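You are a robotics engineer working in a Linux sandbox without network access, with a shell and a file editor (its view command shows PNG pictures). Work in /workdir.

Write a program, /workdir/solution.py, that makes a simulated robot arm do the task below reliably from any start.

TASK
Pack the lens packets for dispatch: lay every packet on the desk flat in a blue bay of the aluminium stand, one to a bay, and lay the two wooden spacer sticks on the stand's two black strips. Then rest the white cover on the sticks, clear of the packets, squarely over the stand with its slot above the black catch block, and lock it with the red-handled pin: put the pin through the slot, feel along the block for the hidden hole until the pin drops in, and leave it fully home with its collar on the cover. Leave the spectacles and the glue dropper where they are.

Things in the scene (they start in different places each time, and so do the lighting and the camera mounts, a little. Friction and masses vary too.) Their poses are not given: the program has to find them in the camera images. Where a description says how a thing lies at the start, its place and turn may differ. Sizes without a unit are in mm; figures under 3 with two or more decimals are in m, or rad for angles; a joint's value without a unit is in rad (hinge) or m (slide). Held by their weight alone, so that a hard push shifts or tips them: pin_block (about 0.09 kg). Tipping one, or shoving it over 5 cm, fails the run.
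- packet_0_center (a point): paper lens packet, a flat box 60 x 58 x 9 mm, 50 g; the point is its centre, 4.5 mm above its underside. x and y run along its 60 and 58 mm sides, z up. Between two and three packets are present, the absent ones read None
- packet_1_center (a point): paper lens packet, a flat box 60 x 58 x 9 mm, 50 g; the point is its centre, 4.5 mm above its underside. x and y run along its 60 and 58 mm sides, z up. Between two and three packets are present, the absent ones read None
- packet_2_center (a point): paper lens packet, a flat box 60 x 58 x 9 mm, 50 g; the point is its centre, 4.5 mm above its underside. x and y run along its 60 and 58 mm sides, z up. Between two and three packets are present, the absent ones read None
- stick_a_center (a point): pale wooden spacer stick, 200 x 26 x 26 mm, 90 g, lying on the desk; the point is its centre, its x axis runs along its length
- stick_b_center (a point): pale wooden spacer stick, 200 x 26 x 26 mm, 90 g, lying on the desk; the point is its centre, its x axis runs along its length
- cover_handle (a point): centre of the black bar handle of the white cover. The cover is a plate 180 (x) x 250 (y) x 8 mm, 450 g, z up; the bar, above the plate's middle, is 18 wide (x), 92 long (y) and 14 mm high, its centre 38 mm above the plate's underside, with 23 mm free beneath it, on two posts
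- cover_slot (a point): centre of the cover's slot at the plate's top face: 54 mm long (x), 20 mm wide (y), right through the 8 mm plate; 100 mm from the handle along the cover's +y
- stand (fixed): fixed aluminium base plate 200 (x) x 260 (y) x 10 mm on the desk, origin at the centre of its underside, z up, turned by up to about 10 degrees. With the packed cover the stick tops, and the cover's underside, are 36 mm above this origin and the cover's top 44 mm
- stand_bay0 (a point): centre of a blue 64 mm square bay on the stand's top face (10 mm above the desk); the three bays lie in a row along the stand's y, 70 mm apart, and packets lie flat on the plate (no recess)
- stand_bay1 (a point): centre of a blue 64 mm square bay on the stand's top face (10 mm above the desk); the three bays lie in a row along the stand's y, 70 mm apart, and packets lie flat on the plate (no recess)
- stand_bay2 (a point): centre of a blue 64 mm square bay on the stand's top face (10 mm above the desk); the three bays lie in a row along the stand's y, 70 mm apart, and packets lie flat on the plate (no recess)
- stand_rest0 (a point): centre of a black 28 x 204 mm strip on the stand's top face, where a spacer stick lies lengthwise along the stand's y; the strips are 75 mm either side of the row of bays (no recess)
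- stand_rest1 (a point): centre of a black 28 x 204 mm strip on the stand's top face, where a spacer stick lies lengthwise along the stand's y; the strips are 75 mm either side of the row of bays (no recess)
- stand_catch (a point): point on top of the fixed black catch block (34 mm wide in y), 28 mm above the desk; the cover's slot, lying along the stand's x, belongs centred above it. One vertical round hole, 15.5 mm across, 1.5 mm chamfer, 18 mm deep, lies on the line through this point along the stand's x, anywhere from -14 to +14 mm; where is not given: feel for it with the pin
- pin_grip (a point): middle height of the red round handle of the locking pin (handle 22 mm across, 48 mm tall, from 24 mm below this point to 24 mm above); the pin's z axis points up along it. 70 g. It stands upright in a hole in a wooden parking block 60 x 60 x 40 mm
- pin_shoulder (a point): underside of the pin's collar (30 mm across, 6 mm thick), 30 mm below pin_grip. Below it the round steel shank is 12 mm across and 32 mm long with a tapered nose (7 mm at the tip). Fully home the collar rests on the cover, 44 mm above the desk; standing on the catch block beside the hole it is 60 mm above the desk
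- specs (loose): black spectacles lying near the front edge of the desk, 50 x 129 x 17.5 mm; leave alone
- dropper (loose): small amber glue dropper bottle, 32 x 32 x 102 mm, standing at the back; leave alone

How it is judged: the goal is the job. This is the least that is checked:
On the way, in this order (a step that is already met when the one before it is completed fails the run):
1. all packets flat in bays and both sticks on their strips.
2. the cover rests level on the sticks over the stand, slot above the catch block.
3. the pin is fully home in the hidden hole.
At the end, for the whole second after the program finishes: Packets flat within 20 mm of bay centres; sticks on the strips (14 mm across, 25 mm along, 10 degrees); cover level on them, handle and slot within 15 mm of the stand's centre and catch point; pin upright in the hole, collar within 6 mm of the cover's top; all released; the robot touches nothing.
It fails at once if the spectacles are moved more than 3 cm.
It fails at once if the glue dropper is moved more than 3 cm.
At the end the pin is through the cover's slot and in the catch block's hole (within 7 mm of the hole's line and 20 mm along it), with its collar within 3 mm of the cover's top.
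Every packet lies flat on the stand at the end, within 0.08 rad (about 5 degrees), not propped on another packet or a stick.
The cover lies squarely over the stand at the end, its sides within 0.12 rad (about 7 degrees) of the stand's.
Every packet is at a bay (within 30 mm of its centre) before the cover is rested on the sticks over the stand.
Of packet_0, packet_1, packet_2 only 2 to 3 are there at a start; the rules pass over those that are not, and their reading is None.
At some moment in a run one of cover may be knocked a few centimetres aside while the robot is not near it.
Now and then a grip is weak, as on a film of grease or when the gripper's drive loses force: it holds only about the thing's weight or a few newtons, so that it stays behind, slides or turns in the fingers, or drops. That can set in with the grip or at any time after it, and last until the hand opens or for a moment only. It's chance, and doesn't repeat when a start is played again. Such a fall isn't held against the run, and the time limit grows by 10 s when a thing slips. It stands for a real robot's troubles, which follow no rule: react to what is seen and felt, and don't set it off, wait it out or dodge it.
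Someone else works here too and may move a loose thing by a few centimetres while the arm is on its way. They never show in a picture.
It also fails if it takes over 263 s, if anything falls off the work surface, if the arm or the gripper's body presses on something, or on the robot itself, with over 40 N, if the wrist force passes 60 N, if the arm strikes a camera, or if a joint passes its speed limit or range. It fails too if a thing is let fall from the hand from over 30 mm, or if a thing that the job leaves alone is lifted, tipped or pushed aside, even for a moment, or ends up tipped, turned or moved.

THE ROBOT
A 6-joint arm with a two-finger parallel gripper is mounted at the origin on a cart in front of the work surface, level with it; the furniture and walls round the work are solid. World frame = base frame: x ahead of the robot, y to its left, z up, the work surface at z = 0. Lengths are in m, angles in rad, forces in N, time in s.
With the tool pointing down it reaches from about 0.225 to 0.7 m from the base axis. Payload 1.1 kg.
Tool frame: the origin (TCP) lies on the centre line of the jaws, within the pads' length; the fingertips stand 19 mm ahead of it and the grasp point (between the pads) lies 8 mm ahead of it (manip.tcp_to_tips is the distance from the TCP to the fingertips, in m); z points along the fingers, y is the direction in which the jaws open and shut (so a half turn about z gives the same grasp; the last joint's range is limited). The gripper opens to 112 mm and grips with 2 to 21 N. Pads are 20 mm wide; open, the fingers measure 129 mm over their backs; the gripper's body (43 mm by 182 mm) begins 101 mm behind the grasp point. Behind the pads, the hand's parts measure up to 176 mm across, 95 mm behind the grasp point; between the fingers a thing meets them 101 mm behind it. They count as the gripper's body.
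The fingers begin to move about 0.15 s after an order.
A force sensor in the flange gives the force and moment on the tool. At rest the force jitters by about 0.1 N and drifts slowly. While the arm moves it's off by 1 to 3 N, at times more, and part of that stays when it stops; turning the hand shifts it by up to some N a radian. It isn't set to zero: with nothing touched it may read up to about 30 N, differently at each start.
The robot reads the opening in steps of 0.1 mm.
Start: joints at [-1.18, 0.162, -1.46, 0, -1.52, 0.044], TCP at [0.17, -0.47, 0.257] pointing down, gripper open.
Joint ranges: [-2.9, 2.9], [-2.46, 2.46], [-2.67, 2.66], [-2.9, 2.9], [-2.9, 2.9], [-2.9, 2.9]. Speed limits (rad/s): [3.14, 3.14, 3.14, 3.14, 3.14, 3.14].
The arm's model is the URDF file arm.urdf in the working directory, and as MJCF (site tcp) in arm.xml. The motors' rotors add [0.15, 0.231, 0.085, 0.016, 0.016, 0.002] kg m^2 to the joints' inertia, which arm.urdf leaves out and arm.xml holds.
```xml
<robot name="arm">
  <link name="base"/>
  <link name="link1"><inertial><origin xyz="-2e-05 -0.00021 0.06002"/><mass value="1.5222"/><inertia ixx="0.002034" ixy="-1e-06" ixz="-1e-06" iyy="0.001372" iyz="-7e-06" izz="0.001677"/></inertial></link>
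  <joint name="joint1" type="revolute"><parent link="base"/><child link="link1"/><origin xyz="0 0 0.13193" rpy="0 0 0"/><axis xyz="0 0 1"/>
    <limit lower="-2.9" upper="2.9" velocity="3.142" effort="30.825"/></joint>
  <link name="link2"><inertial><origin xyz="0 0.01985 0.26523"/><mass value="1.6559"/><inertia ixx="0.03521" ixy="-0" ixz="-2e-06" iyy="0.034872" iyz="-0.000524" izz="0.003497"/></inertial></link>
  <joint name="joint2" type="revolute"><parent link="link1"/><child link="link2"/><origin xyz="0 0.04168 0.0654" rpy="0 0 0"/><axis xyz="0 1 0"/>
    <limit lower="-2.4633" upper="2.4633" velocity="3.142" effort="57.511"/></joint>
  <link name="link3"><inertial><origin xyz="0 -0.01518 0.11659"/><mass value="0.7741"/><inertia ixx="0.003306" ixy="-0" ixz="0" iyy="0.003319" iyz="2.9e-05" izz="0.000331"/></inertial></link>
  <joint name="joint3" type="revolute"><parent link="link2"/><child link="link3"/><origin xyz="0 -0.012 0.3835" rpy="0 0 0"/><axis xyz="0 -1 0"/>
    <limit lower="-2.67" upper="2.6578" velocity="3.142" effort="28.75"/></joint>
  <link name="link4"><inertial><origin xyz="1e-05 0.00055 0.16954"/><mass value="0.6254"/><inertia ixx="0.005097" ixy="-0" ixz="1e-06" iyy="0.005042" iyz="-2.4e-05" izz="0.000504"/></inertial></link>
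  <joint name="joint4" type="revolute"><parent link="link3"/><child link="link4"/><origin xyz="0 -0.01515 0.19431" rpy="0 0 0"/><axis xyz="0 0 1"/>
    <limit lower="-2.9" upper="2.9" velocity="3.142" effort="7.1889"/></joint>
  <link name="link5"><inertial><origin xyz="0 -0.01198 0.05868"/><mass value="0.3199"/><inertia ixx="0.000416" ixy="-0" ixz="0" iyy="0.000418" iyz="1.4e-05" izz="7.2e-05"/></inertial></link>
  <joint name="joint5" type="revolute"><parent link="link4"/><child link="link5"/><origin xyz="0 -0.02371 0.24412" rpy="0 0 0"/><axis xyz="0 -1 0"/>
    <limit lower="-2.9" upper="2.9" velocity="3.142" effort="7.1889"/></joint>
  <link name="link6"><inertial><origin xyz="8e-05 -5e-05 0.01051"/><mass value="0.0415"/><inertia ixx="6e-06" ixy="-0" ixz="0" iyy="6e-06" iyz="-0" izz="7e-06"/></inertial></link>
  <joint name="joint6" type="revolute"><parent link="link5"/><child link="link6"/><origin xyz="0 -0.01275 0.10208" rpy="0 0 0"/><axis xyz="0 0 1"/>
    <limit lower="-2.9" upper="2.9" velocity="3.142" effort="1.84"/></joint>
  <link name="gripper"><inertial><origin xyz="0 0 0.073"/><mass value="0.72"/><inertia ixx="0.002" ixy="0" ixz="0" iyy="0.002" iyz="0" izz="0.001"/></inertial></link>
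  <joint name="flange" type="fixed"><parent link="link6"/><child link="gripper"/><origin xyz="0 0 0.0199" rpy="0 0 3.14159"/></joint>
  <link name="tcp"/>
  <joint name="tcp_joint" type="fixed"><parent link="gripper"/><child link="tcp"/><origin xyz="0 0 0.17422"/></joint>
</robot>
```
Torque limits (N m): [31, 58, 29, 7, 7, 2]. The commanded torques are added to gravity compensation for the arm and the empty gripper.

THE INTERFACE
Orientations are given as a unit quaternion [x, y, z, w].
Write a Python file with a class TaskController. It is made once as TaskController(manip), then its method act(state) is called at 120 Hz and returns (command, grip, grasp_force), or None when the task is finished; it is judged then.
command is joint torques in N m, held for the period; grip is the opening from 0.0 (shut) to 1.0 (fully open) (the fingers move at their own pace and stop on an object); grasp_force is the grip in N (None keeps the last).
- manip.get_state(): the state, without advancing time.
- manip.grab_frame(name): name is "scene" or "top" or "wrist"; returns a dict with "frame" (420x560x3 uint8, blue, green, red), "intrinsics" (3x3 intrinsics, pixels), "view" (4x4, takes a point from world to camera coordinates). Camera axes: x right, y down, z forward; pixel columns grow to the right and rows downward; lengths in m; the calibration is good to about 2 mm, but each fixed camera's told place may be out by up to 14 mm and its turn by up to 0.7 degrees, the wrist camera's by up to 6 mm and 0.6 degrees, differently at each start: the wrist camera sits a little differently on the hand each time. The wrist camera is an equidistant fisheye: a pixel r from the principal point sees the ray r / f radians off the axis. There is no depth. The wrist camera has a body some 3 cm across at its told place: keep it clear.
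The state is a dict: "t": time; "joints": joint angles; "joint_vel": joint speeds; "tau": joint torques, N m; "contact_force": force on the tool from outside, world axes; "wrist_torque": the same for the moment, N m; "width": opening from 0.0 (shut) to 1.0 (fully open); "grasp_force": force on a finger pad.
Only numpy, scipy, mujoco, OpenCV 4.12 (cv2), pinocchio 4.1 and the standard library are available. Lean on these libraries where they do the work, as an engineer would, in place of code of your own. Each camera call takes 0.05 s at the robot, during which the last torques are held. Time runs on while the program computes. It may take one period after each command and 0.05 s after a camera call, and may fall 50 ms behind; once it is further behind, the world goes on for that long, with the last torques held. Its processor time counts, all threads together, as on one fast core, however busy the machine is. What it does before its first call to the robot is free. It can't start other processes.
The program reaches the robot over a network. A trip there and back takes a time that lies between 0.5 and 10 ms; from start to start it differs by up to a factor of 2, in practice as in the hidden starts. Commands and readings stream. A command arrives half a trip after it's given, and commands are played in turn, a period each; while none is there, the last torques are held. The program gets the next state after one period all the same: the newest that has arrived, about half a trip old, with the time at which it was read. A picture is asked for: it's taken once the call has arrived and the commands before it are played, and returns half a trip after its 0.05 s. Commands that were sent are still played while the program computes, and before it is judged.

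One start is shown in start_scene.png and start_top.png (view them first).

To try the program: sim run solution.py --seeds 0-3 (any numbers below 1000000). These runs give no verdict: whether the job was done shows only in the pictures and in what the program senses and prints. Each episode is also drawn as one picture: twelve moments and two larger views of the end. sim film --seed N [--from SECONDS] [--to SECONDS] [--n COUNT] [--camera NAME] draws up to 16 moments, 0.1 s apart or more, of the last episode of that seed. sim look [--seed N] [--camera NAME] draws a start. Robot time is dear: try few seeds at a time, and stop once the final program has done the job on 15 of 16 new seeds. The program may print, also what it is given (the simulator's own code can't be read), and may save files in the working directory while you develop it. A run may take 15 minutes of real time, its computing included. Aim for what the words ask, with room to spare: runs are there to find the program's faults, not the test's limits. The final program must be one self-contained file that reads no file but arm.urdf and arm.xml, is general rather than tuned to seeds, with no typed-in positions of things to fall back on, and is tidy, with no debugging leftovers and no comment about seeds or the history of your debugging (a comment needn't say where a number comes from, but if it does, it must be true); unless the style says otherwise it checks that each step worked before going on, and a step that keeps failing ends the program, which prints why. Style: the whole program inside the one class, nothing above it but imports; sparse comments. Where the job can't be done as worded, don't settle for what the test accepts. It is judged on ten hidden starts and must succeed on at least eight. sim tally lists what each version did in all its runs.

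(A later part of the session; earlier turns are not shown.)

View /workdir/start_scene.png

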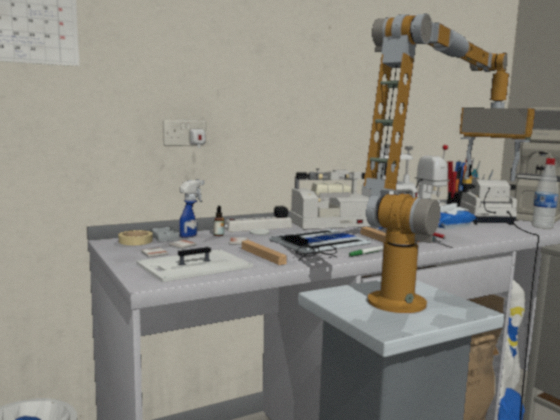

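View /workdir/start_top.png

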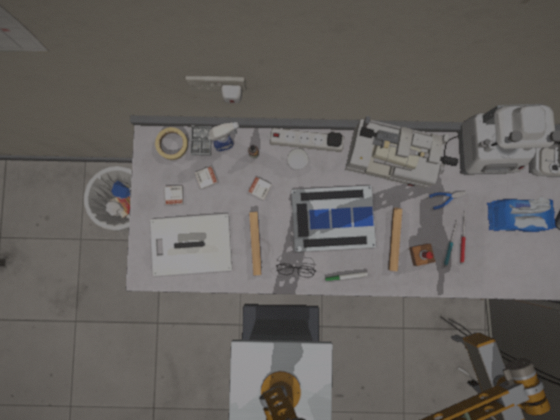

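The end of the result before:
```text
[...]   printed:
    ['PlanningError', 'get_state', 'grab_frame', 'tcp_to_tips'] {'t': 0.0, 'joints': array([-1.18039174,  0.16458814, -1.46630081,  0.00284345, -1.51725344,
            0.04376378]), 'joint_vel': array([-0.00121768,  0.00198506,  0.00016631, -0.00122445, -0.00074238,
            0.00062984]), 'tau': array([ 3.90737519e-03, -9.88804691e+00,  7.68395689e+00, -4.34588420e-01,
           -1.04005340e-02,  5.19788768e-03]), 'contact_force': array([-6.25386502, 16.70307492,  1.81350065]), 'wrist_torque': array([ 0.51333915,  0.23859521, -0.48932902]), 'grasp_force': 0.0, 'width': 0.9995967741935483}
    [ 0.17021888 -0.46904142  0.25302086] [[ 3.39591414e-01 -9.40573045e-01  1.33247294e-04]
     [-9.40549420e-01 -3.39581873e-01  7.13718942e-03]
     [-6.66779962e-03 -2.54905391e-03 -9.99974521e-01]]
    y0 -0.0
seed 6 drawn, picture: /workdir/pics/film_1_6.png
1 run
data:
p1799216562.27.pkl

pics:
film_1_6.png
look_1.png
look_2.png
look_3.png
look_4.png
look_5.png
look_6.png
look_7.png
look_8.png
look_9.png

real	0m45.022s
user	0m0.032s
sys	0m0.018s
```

```bash
cd /workdir; cat > /tmp/v.py <<'EOF'
import pickle,glob,numpy as np,cv2,mujoco
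np.set_printoptions(precision=4,suppress=True,linewidth=170)
log,F=pickle.load(open(sorted(glob.glob('data/p*'))[-1],'rb'));L=np.array(log)
m=mujoco.MjModel.from_xml_path('arm.xml');d=mujoco.MjData(m)
def fk(q):
    d.qpos[:]=q;mujoco.mj_kinematics(m,d);T=np.eye(4);T[:3,3]=d.site_xpos[0];T[:3,:3]=d.site_xmat[0].reshape(3,3);return T
for f in F:
    C=np.linalg.inv(f['view'])
    if f['name']=='wrist': print((np.linalg.inv(fk(f['q']))@C)[:3].ravel())
    else: print(f['name'],C,f['intrinsics'])
print(F[2]['intrinsics'],F[2].keys())
W=[f['frame'] for f in F if f['name']=='wrist'][1:]
cv2.imwrite('/tmp/a.png',np.vstack([np.hstack(W[i:i+3]) for i in range(0,12,3)]))
for r in L[:1700:20]:
    print('%.2f'%r[0],(r[13:19]-r[1:7])*1000,(fk(r[13:19])-fk(r[1:7]))[:3,3]*1000,r[37:40].round(1),r[45:51].round(2))
print(np.unique(np.diff(L[:,0]).round(4),return_counts=True))
print(L[-300::6,[0,43,44]].T)
print(L[-100:].std(0))
EOF
python /tmp/v.py; python -c "import matplotlib"
```

View /tmp/a.png

View /workdir/pics/film_1_6.png

```text
top [[ 0.027  -0.9972  0.0703  0.4657]
 [-0.9996 -0.027   0.0007 -0.0115]
 [ 0.0012 -0.0703 -0.9975  1.407 ]
 [ 0.      0.      0.      1.    ]] [[426.7516   0.     280.0337]
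 [  0.     426.7516 205.9199]
 [  0.       0.       1.    ]]
scene [[-0.48   -0.1636  0.8619 -0.8023]
 [-0.8769  0.1171 -0.4662  0.772 ]
 [-0.0247 -0.9796 -0.1997  0.4168]
 [ 0.      0.      0.      1.    ]] [[525.7093   0.     277.9946]
 [  0.     525.7093 215.8318]
 [  0.       0.       1.    ]]
[-0.     -0.9661 -0.258   0.0755  1.     -0.0004  0.0014 -0.0058 -0.0014 -0.258   0.9661 -0.155 ]
[-0.0001 -0.9661 -0.2582  0.0755  1.     -0.0004  0.0013 -0.0058 -0.0014 -0.2582  0.9661 -0.1549]
[-0.0001 -0.9661 -0.2582  0.0755  1.     -0.0004  0.0013 -0.0058 -0.0014 -0.2582  0.9661 -0.1549]
[ 0.0004 -0.9661 -0.2582  0.0755  1.      0.      0.0015 -0.0059 -0.0014 -0.2582  0.9661 -0.1549]
[-0.0001 -0.9661 -0.2582  0.0755  1.     -0.0004  0.0014 -0.0058 -0.0014 -0.2582  0.9661 -0.1549]
[-0.0001 -0.9661 -0.2582  0.0755  1.     -0.0004  0.0013 -0.0058 -0.0014 -0.2582  0.9661 -0.1549]
[-0.0001 -0.9661 -0.2582  0.0755  1.     -0.0004  0.0014 -0.0058 -0.0014 -0.2582  0.9661 -0.1549]
[-0.0001 -0.9661 -0.2582  0.0755  1.     -0.0004  0.0014 -0.0058 -0.0015 -0.2582  0.9661 -0.1549]
[-0.     -0.9661 -0.2582  0.0755  1.     -0.0004  0.0014 -0.0058 -0.0014 -0.2582  0.9661 -0.1549]
[-0.     -0.9661 -0.2582  0.0755  1.     -0.0004  0.0014 -0.0058 -0.0014 -0.2582  0.9661 -0.1549]
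[-0.0001 -0.9661 -0.2582  0.0755  1.     -0.0005  0.0013 -0.0058 -0.0014 -0.2582  0.9661 -0.1549]
top [[ 0.027  -0.9972  0.0703  0.4657]
 [-0.9996 -0.027   0.0007 -0.0115]
 [ 0.0012 -0.0703 -0.9975  1.407 ]
 [ 0.      0.      0.      1.    ]] [[426.7516   0.     280.0337]
 [  0.     426.7516 205.9199]
 [  0.       0.       1.    ]]
scene [[-0.48   -0.1636  0.8619 -0.8023]
 [-0.8769  0.1171 -0.4662  0.772 ]
 [-0.0247 -0.9796 -0.1997  0.4168]
 [ 0.      0.      0.      1.    ]] [[525.7093   0.     277.9946]
 [  0.     525.7093 215.8318]
 [  0.       0.       1.    ]]
[-0.0001 -0.9661 -0.2583  0.0755  1.     -0.0004  0.0013 -0.0058 -0.0014 -0.2583  0.9661 -0.1549]
[-0.0003 -0.9661 -0.2583  0.0755  1.     -0.0006  0.0013 -0.0058 -0.0014 -0.2583  0.9661 -0.1549]
[[384.3641   0.     280.1426]
 [  0.     384.3641 208.066 ]
 [  0.       0.       1.    ]] dict_keys(['frame', 'intrinsics', 'view', 'name', 'q', 't', 'w'])
0.00 [ 0.0422 -0.1293 -0.153  -0.0711  0.1875  0.046 ] [-0.     -0.     -0.0001] [-6.3 16.7  1.8] [ 0. -0. -0.  0.  0.  0.]
0.33 [ 0.8351 -2.6341 -3.3673 -1.4821  4.0191  0.9921] [-0.0289  0.0118 -0.1083] [-6.3 16.7  1.9] [ 0.07 -0.3  -0.02 -0.    0.    0.  ]
0.49 [ 1.6249 -5.1239 -5.8552 -2.9088  8.2478  1.8784] [ 0.0709 -0.3049  0.0931] [-6.4 17.2  0.8] [ 0.25 -1.02 -0.14 -0.    0.01  0.  ]
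0.66 [  2.7601  -4.2097  -8.1941  -2.8153   9.6887 -11.5477] [ 0.5219  0.1587 -1.3878] [-6.4 16.4  1.9] [ 0.6  -1.67 -0.43  0.02  0.02 -0.  ]
0.82 [  0.4198  -2.9181  -6.9175  -2.7671  13.1443 -33.6973] [ 0.0526 -1.6114 -1.4831] [-7.5 16.5  2.8] [ 0.77 -1.91 -0.95  0.03  0.08 -0.04]
0.99 [  0.4744  -0.5231  -2.4873  -2.8141   7.5795 -38.6105] [ 0.1021 -1.5196 -0.7288] [-7.9 16.7  2.3] [ 0.8  -1.98 -1.22  0.01  0.15 -0.08]
1.16 [  0.6654   7.6551   5.1107  -2.8744  -3.9983 -34.0497] [-0.0115 -0.9876 -1.4923] [-8.6 17.3  2.2] [ 0.82 -1.23 -1.31 -0.01  0.21 -0.13]
1.32 [  0.2679   8.1974   6.7222  -2.8828  -7.8585 -20.092 ] [-0.4413 -0.6053 -1.1157] [-9.  16.7  2. ] [ 0.78  0.64 -1.29 -0.02  0.27 -0.17]
1.49 [-1.1755  3.3391  3.1077 -2.9433 -8.3765  3.4984] [-1.9599  0.1369 -0.2671] [-13.2  15.6   1.4] [ 0.46  1.66 -1.27 -0.08  0.24 -0.18]
1.66 [ 1.1712  1.6807  2.9268 -2.9446 -8.4772 21.0858] [-1.0701  0.8665  0.4874] [-12.7  15.2   1.5] [ 0.48  1.98 -1.21 -0.1   0.18 -0.16]
1.82 [ 0.6917  1.5999  4.2196 -2.9527 -5.4619 33.3363] [-0.3439 -0.359   1.0823] [-13.8  15.3   1.6] [ 0.55  2.05 -0.96 -0.13  0.15 -0.13]
1.99 [ 0.519   1.6882  4.4466 -2.8942 -5.44   34.0256] [-0.3355 -0.4759  1.1305] [-13.3  15.5   1.2] [ 0.56  2.09 -0.62 -0.16  0.14 -0.08]
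2.16 [ 0.5518  1.6658  4.4338 -2.7887 -4.9977 33.9843] [-0.2159 -0.5382  1.1333] [-13.1  15.7   1.5] [ 0.56  2.13 -0.27 -0.2   0.14 -0.04]
2.33 [ 0.095   1.6947  4.4674  0.0313 -4.8745 28.5877] [ 0.226  -0.1644  1.0335] [-13.4  15.1   1.2] [ 0.57  2.18  0.08 -0.22  0.14  0.  ]
2.49 [-0.1474  1.2317  4.4545  1.3461 -4.512  12.7419] [ 0.4789 -0.065   1.2209] [-12.8  14.8   1.2] [ 0.55  2.2   0.43 -0.22  0.15  0.03]
2.71 [ 2.1475 -0.3702  1.7182  1.6199 -3.2918 11.6665] [0.998  1.252  0.8687] [-12.9  15.7   1.6] [ 0.67  2.09  0.75 -0.2   0.14  0.04]
2.88 [ -0.9501  -9.0664 -13.3006   2.1054   4.072   37.9453] [-2.5568  2.9187 -1.0917] [-12.9  15.4   1.9] [ 0.96  1.37  0.5  -0.14  0.06  0.07]
3.04 [ -1.4185 -12.7591 -17.8055   2.1397  19.271   63.3153] [-0.8654  0.7309 -1.2123] [-12.3  16.8   1.7] [ 0.83 -0.47 -0.53 -0.12 -0.06  0.14]
3.21 [-0.8319 -5.7444 -8.9093  2.1135 22.2892 67.271 ] [ 2.4274 -1.9672 -1.0558] [-9.8 17.3  3.5] [ 0.77 -1.66 -1.13 -0.1   0.03  0.23]
3.38 [-0.6648 -1.6387 -2.662   2.08   10.0347 44.7273] [ 1.6319 -1.0002 -0.4128] [-9.2 17.3  2.2] [ 0.73 -2.02 -1.32 -0.08  0.15  0.31]
3.54 [-2.606  -0.0807 -0.1143  1.9892  1.3427  0.2133] [-0.1894 -0.7102 -0.0798] [-6.6 16.   0.6] [ 0.48 -2.07 -1.35 -0.09  0.19  0.34]
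3.71 [  0.512    0.3131   0.6776   2.025    1.2427 -42.439 ] [0.9848 0.3079 0.0641] [-5.9 16.1  1.6] [ 0.48 -2.04 -1.32 -0.07  0.2   0.31]
3.88 [ -0.135    0.3304   0.7819   1.9751  -3.2013 -70.2025] [-0.2678  0.7752  0.101 ] [-5.2 15.5  1.3] [ 0.56 -2.01 -1.26 -0.05  0.2   0.23]
4.04 [ -0.3747   0.2847   0.7089   2.07    -3.7228 -71.6925] [-0.4762  0.8077  0.0882] [-4.6 15.9  0.7] [ 0.57 -1.98 -1.26 -0.04  0.17  0.14]
4.21 [ -0.3568   0.3656   0.7112   2.0722  -3.6763 -63.9754] [-0.4618  0.8089  0.0509] [-4.7 15.7  1.3] [ 0.57 -1.95 -1.25 -0.02  0.13  0.04]
4.38 [ -0.323    0.3036   0.7188   2.093   -3.679  -31.3104] [-0.4448  0.8239  0.0826] [-4.9 15.7  1.2] [ 0.57 -1.92 -1.25 -0.01  0.09 -0.02]
4.54 [-0.3422  0.321   0.7146  2.1228 -3.7033 -8.1562] [-0.4539  0.8292  0.0716] [-5.  14.8  1.5] [ 0.57 -1.89 -1.25  0.01  0.06 -0.04]
4.76 [ 3.8134 -0.4232  0.2174  3.0829 -6.5577  4.1282] [-0.0123  3.2051  0.1763] [-6.6 13.   2. ] [ 0.76 -1.93 -1.26  0.06  0.01 -0.04]
4.92 [-0.3283 -0.3738  0.3444  1.775  -5.3903 37.2038] [-1.0656  1.0546  0.2521] [-4.4 14.9  1.3] [ 1.   -2.07 -1.32  0.11 -0.08 -0.01]
5.09 [-0.3226  0.0573  0.2488  1.7849 -1.5213 43.5643] [-0.1694  0.4883  0.0153] [-5.1 15.1  1.2] [ 0.96 -2.12 -1.32  0.13 -0.12  0.05]
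5.26 [-0.722   0.434   0.3984  1.7239  0.4091 26.2046] [ 0.2814  0.0662 -0.0865] [-5.7 15.9  0.9] [ 0.93 -2.07 -1.31  0.15 -0.12  0.09]
5.42 [-1.7413  0.4977  0.3267  0.7426  1.314   6.8655] [ 0.2788 -0.6629 -0.1078] [-4.5 15.5  1.7] [ 0.63 -1.95 -1.3   0.12 -0.1   0.11]
5.59 [  0.0124   0.1312   0.1485   0.6985   1.6619 -14.1829] [ 0.5752  0.066  -0.02  ] [-4.5 15.7  2.1] [ 0.6  -1.89 -1.27  0.12 -0.08  0.11]
5.76 [ -0.3787  -0.0484  -0.0627   0.8273   1.4216 -22.5399] [ 0.3844 -0.0192 -0.0342] [-5.5 16.3  1.9] [ 0.59 -1.87 -1.25  0.12 -0.06  0.08]
5.92 [ -0.1923  -0.0573  -0.1006   0.8435   1.3465 -22.4966] [ 0.3705  0.0722 -0.0466] [-5.3 15.7  1.8] [ 0.58 -1.87 -1.24  0.13 -0.05  0.05]
6.09 [ -0.2108  -0.0633  -0.1051   0.8662   1.3606 -22.5008] [ 0.3719  0.0702 -0.0467] [-5.1 15.7  1.9] [ 0.58 -1.88 -1.23  0.13 -0.03  0.02]
6.26 [ -0.2054  -0.0788  -0.0779   0.8489   1.3435 -22.2064] [ 0.3788  0.066  -0.028 ] [-5.3 16.1  1.7] [ 0.58 -1.88 -1.22  0.14 -0.02 -0.01]
6.48 [ -0.203   -0.0294  -0.0914   0.8729   1.3378 -14.8668] [ 0.3708  0.0759 -0.056 ] [-5.5 15.6  1.1] [ 0.58 -1.88 -1.21  0.14 -0.   -0.03]
6.65 [ -0.18    -0.0652  -0.0947   0.837    1.3601 -29.6499] [ 0.3784  0.074  -0.0405] [-6.1 15.5  0.7] [ 0.57 -1.88 -1.21  0.15  0.01 -0.06]
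6.82 [ -0.2348  -0.0611  -0.0975   0.829    1.3791 -50.5276] [ 0.3755  0.0478 -0.0432] [-5.9 16.3  1.7] [ 0.58 -1.88 -1.2   0.15  0.03 -0.11]
6.98 [ -0.1965  -0.0603  -0.0914   0.8561   1.3412 -59.2517] [ 0.3731  0.0734 -0.0419] [-7.  16.4  1.9] [ 0.59 -1.89 -1.19  0.15  0.04 -0.18]
7.15 [ -0.1787  -0.0786  -0.0847   0.8147   1.4031 -46.026 ] [ 0.3946  0.0644 -0.0297] [-9.2 16.3  1.9] [ 0.59 -1.89 -1.18  0.15  0.06 -0.26]
7.32 [-0.1684 -0.0593 -0.063   0.8161  1.3374 -9.2323] [ 0.3852  0.0716 -0.0291] [-11.5  17.7   2.7] [ 0.59 -1.89 -1.17  0.16  0.08 -0.29]
7.48 [-0.1902 -0.0845 -0.0797  0.8519  1.3487 26.6494] [ 0.3818  0.073  -0.0264] [-11.9  14.2   1.5] [ 0.58 -1.89 -1.16  0.16  0.09 -0.28]
7.65 [-0.2193 -0.0902 -0.0931  0.8381  1.3741 54.8635] [ 0.3796  0.0565 -0.029 ] [-12.8  15.2   1.6] [ 0.56 -1.9  -1.15  0.17  0.11 -0.22]
7.82 [-0.1751 -0.0759 -0.0773  0.8888  1.393  61.142 ] [ 0.399   0.0864 -0.0304] [-13.   15.1   1.4] [ 0.54 -1.9  -1.14  0.19  0.12 -0.14]
7.98 [-0.1782 -0.0918 -0.0727  0.8691  1.3556 60.3552] [ 0.3894  0.0815 -0.0208] [-13.2  15.1   1.5] [ 0.51 -1.9  -1.14  0.2   0.14 -0.06]
8.15 [-0.2172 -0.0525 -0.0414  0.8718  0.145  38.7022] [ 0.0469  0.1442 -0.0248] [-14.   14.6   1.7] [ 0.49 -1.91 -1.13  0.21  0.14  0.  ]
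8.32 [-0.1993 -0.0908 -0.0796  0.8551 -0.1708 13.4613] [-0.0572  0.1715 -0.0234] [-13.   15.5   1.4] [ 0.48 -1.91 -1.15  0.22  0.14  0.03]
8.53 [-0.1948 -0.0756 -0.0987  0.8354 -0.1839 -4.6548] [-0.0702  0.1709 -0.0373] [-13.3  15.5   1.5] [ 0.47 -1.92 -1.16  0.23  0.14  0.04]
8.70 [ -0.1772  -0.0869  -0.0782   0.6064  -0.1801 -53.8722] [-0.07    0.1124 -0.0159] [-13.   15.3   2.2] [ 0.47 -1.93 -1.17  0.23  0.13  0.  ]
8.87 [ -0.1451  -0.0565  -0.116    0.0199  -0.1744 -70.7577] [-0.1127 -0.0331 -0.0245] [-13.6  13.6   2.1] [ 0.47 -1.94 -1.18  0.22  0.13 -0.08]
9.03 [ -0.1199  -0.0576  -0.111    0.02    -0.1773 -68.5992] [-0.1084 -0.0228 -0.0219] [-13.8  12.9   2.2] [ 0.47 -1.94 -1.19  0.22  0.12 -0.18]
9.20 [ -0.1611  -0.086   -0.0956   0.0649  -0.1652 -49.0335] [-0.0997 -0.0302 -0.0047] [-14.5  10.1   2.1] [ 0.47 -1.96 -1.2   0.21  0.12 -0.25]
9.37 [ -0.1251  -0.0677  -0.0557   0.0273  -0.172  -10.2184] [-0.0834 -0.0288  0.0053] [-13.2   8.8   1.2] [ 0.46 -1.97 -1.21  0.21  0.12 -0.29]
9.53 [-0.1386 -0.0546 -0.0727  0.0242 -0.1674 25.8363] [-0.0916 -0.0338 -0.0074] [-13.4   7.7   2.9] [ 0.45 -1.98 -1.22  0.2   0.11 -0.28]
9.70 [-0.1198 -0.1119 -0.0857  0.0473 -0.1457 54.4716] [-0.0847 -0.0203  0.0114] [-12.6   7.2   1.2] [ 0.42 -1.99 -1.23  0.21  0.11 -0.23]
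9.87 [-0.16   -0.0462 -0.0839  0.0514 -0.1877 61.7127] [-0.1037 -0.0327 -0.0166] [-12.8   7.2   1.3] [ 0.39 -2.   -1.24  0.21  0.11 -0.15]
10.03 [-0.1258 -0.0581 -0.0907  0.0253 -0.1605 60.746 ] [-0.0954 -0.0269 -0.0134] [-12.4   7.2   1.3] [ 0.35 -2.01 -1.25  0.21  0.1  -0.07]
10.20 [-0.1251 -0.1095 -0.0913  0.0268 -0.1927 40.1825] [-0.1024 -0.0245  0.0087] [-12.6   6.7   2.1] [ 0.32 -2.02 -1.25  0.22  0.1   0.  ]
10.37 [-0.165  -0.0742 -0.0901  0.0078 -0.1866 14.4037] [-0.1075 -0.0467 -0.0055] [-13.4   6.9   1.4] [ 0.3  -2.03 -1.26  0.22  0.09  0.03]
10.58 [ 1.3059  0.018  -0.1532 -1.1639 -0.418   1.0808] [-0.091   0.2687 -0.0316] [-13.    7.    2.1] [ 0.31 -2.04 -1.28  0.22  0.09  0.04]
10.75 [ 3.3945  0.0097 -0.3651 -5.265   0.0114  3.338 ] [-0.0285 -0.015   0.0224] [-13.2   5.6   1.2] [ 0.78 -2.06 -1.28  0.25  0.09  0.04]
10.92 [ 1.1222 -0.19   -0.694  -5.2638  0.6099 17.1768] [-0.1866 -0.9967 -0.0309] [-12.6   6.6   2.2] [ 0.89 -2.09 -1.31  0.22  0.09  0.05]
11.08 [ 1.3995  0.189  -0.3347 -5.3027  0.0898 23.8164] [-0.1046 -0.9258 -0.0357] [-12.7   6.1   1.9] [ 0.95 -2.1  -1.34  0.18  0.09  0.08]
11.25 [ 1.223   0.809   0.4318 -5.3782 -1.9638 22.255 ] [-0.3061 -1.0557  0.0485] [-11.9   7.    1.1] [ 1.   -2.03 -1.34  0.13  0.09  0.11]
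11.42 [-2.1202  1.0877  0.9051 -5.5691 -3.2093  9.3459] [-0.2114 -2.4388  0.1549] [-13.    7.7   1.7] [ 0.86 -1.9  -1.32  0.06  0.07  0.13]
11.58 [ 1.1133  0.7847  0.5309 -5.702   0.4872 -7.2128] [ 0.7069 -1.0511  0.1225] [-12.2   6.6   1.8] [ 0.77 -1.76 -1.27 -0.01  0.06  0.13]
11.75 [  0.1056   0.1899  -0.1091  -5.742   -0.3128 -19.8439] [ 0.4049 -1.5326  0.0787] [-12.4   7.5   1.9] [ 0.75 -1.7  -1.24 -0.07  0.07  0.11]
11.92 [ -0.1455   0.1319  -0.1846  -5.6951  -0.5077 -22.9196] [ 0.3697 -1.6314  0.0672] [-13.    7.3   1.6] [ 0.64 -1.68 -1.25 -0.15  0.06  0.08]
12.08 [  0.0572   0.1111  -0.168   -2.4739  -0.534  -22.5244] [ 0.0232 -0.7081 -0.0266] [-13.5   7.4   1.7] [ 0.59 -1.67 -1.26 -0.2   0.06  0.05]
12.25 [  0.0063   0.1081  -0.0665  -0.5061  -0.5471 -22.5227] [-0.1342 -0.1945 -0.0506] [-13.3   6.9   1.3] [ 0.57 -1.64 -1.29 -0.21  0.05  0.02]
12.42 [  0.0261   0.1248   0.3083   0.1716  -0.5578 -22.1064] [-0.0571  0.042   0.0763] [-13.4   6.9   1.9] [ 0.58 -1.64 -1.27 -0.22  0.04 -0.01]
12.64 [ 0.267   0.898   1.0676  0.2926 -0.4447 -7.2961] [0.2111 0.2649 0.1011] [-12.3   6.3   1.8] [ 0.6  -1.61 -1.24 -0.21  0.04 -0.03]
12.81 [  3.3545  12.3122  13.4172   0.3736 -10.956   47.8971] [1.4331 1.9486 0.9479] [-13.8   6.8   1.4] [ 0.71 -0.72 -0.85 -0.19  0.1  -0.01]
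12.97 [  0.1705  10.6347  15.6965   1.1055 -19.1806  73.4274] [0.3981 0.5463 2.3224] [-13.9   7.3   1.4] [ 0.79  0.92  0.37 -0.18  0.16  0.08]
13.14 [ -0.1326   4.7602   7.8615   1.1299 -17.4401  74.3164] [-1.9752 -0.4878  1.2274] [-13.   10.7   1.3] [ 0.71  1.78  1.09 -0.18  0.11  0.18]
13.31 [  0.0021   2.3761   4.4619   1.0795 -16.8295  54.7076] [-3.0638 -0.9423  0.7322] [-14.1   9.1   0.4] [ 0.67  2.11  1.35 -0.17 -0.02  0.26]
13.47 [-0.2402  1.0066  2.0174  1.0427 -9.2041 13.5617] [-1.8398 -0.6102  0.3186] [-16.   12.8   1.1] [ 0.64  2.26  1.44 -0.16 -0.13  0.31]
13.64 [ -1.0024  -0.0835   0.0359   1.093   -3.5719 -25.09  ] [-0.8964 -0.6195  0.0167] [-12.6  14.4   1.7] [ 0.57  2.28  1.41 -0.16 -0.22  0.3 ]
13.81 [ -1.4832  -0.6165  -1.2068   1.1177   3.2747 -56.5412] [ 0.5949 -0.2141 -0.2309] [-12.5  14.9   1.8] [ 0.3   2.25  1.37 -0.19 -0.22  0.25]
13.97 [  1.8696  -0.7733  -1.5198   1.0752   4.6023 -66.2219] [ 0.1816  1.4929 -0.2784] [-13.2  15.4   1. ] [ 0.46  2.19  1.3  -0.16 -0.19  0.16]
14.14 [  0.236   -0.6636  -1.2513   1.0826   4.6327 -64.5528] [ 0.6104  0.7606 -0.2227] [-12.9  15.3   1.5] [ 0.81  2.12  1.26 -0.11 -0.15  0.08]
14.31 [ -4.3233  -0.618   -1.29     1.1251   4.6275 -44.3827] [ 1.5002 -1.4207 -0.2641] [-13.2  16.2   2.1] [ 0.47  2.09  1.2  -0.15 -0.11  0.  ]
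14.47 [ -3.0907  -0.6348  -1.3189   3.4974   4.5381 -15.7728] [ 0.9083 -0.2459 -0.352 ] [-13.   15.2   1.8] [-0.22  2.09  1.14 -0.22 -0.08 -0.03]
(array([0.0083, 0.0084, 0.0583, 0.0584, 0.0666, 0.0667, 0.1083, 0.1667]), array([1839,  921,    6,    2,    1,    2,    1,    1]))
[[21.3    21.45   21.5    21.55   21.6    21.65   21.7    21.75   21.8    21.85   21.9    21.95   22.     22.05   22.1    22.15   22.2    22.25   22.3    22.35
  22.4    22.45   22.5    22.55   22.6    22.65   22.75   22.8    22.85   22.9    22.95   23.     23.05   23.1    23.15   23.2    23.25   23.3    23.35   23.4
  23.45   23.5    23.55   23.6    23.65   23.7    23.75   23.8    23.85   23.9   ]
 [ 0.9996  0.9996  0.9996  0.9996  0.9737  0.926   0.8703  0.8116  0.7519  0.6923  0.6316  0.5719  0.5262  0.5092  0.5033  0.5013  0.5003  0.5003  0.5003  0.5003
   0.5003  0.5003  0.5003  0.5003  0.5003  0.5003  0.5003  0.5003  0.5003  0.4744  0.4257  0.37    0.3113  0.2516  0.192   0.1323  0.0716  0.0259  0.009   0.004
   0.004   0.004   0.004   0.004   0.004   0.004   0.004   0.004   0.004   0.004 ]
 [ 0.      0.      0.      0.      0.      0.      0.      0.      0.      0.      0.      0.      0.      0.      0.      0.      0.      0.      0.      0.
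   0.      0.      0.      0.      0.      0.      0.      0.      0.      0.      0.      0.      0.      0.      0.      0.      0.      0.      0.      0.
   0.      0.      0.      0.      0.      0.      0.      0.      0.      0.    ]]
[0.2406 0.     0.     0.     0.     0.0004 0.0002 0.0012 0.001  0.0011 0.0012 0.0028 0.0056 0.     0.     0.     0.     0.     0.     0.     0.     0.     0.     0.
 0.     0.0531 0.1225 0.1065 0.0094 0.0151 0.0072 0.0545 0.1217 0.1039 0.0125 0.0171 0.0137 0.1733 0.139  0.1662 0.0072 0.0072 0.006  0.0587 0.     0.0462 0.1192 0.0973
 0.0093 0.0087 0.0075]
Traceback (most recent call last):
  File "<string>", line 1, in <module>
    import matplotlib
ModuleNotFoundError: No module named 'matplotlib'
```

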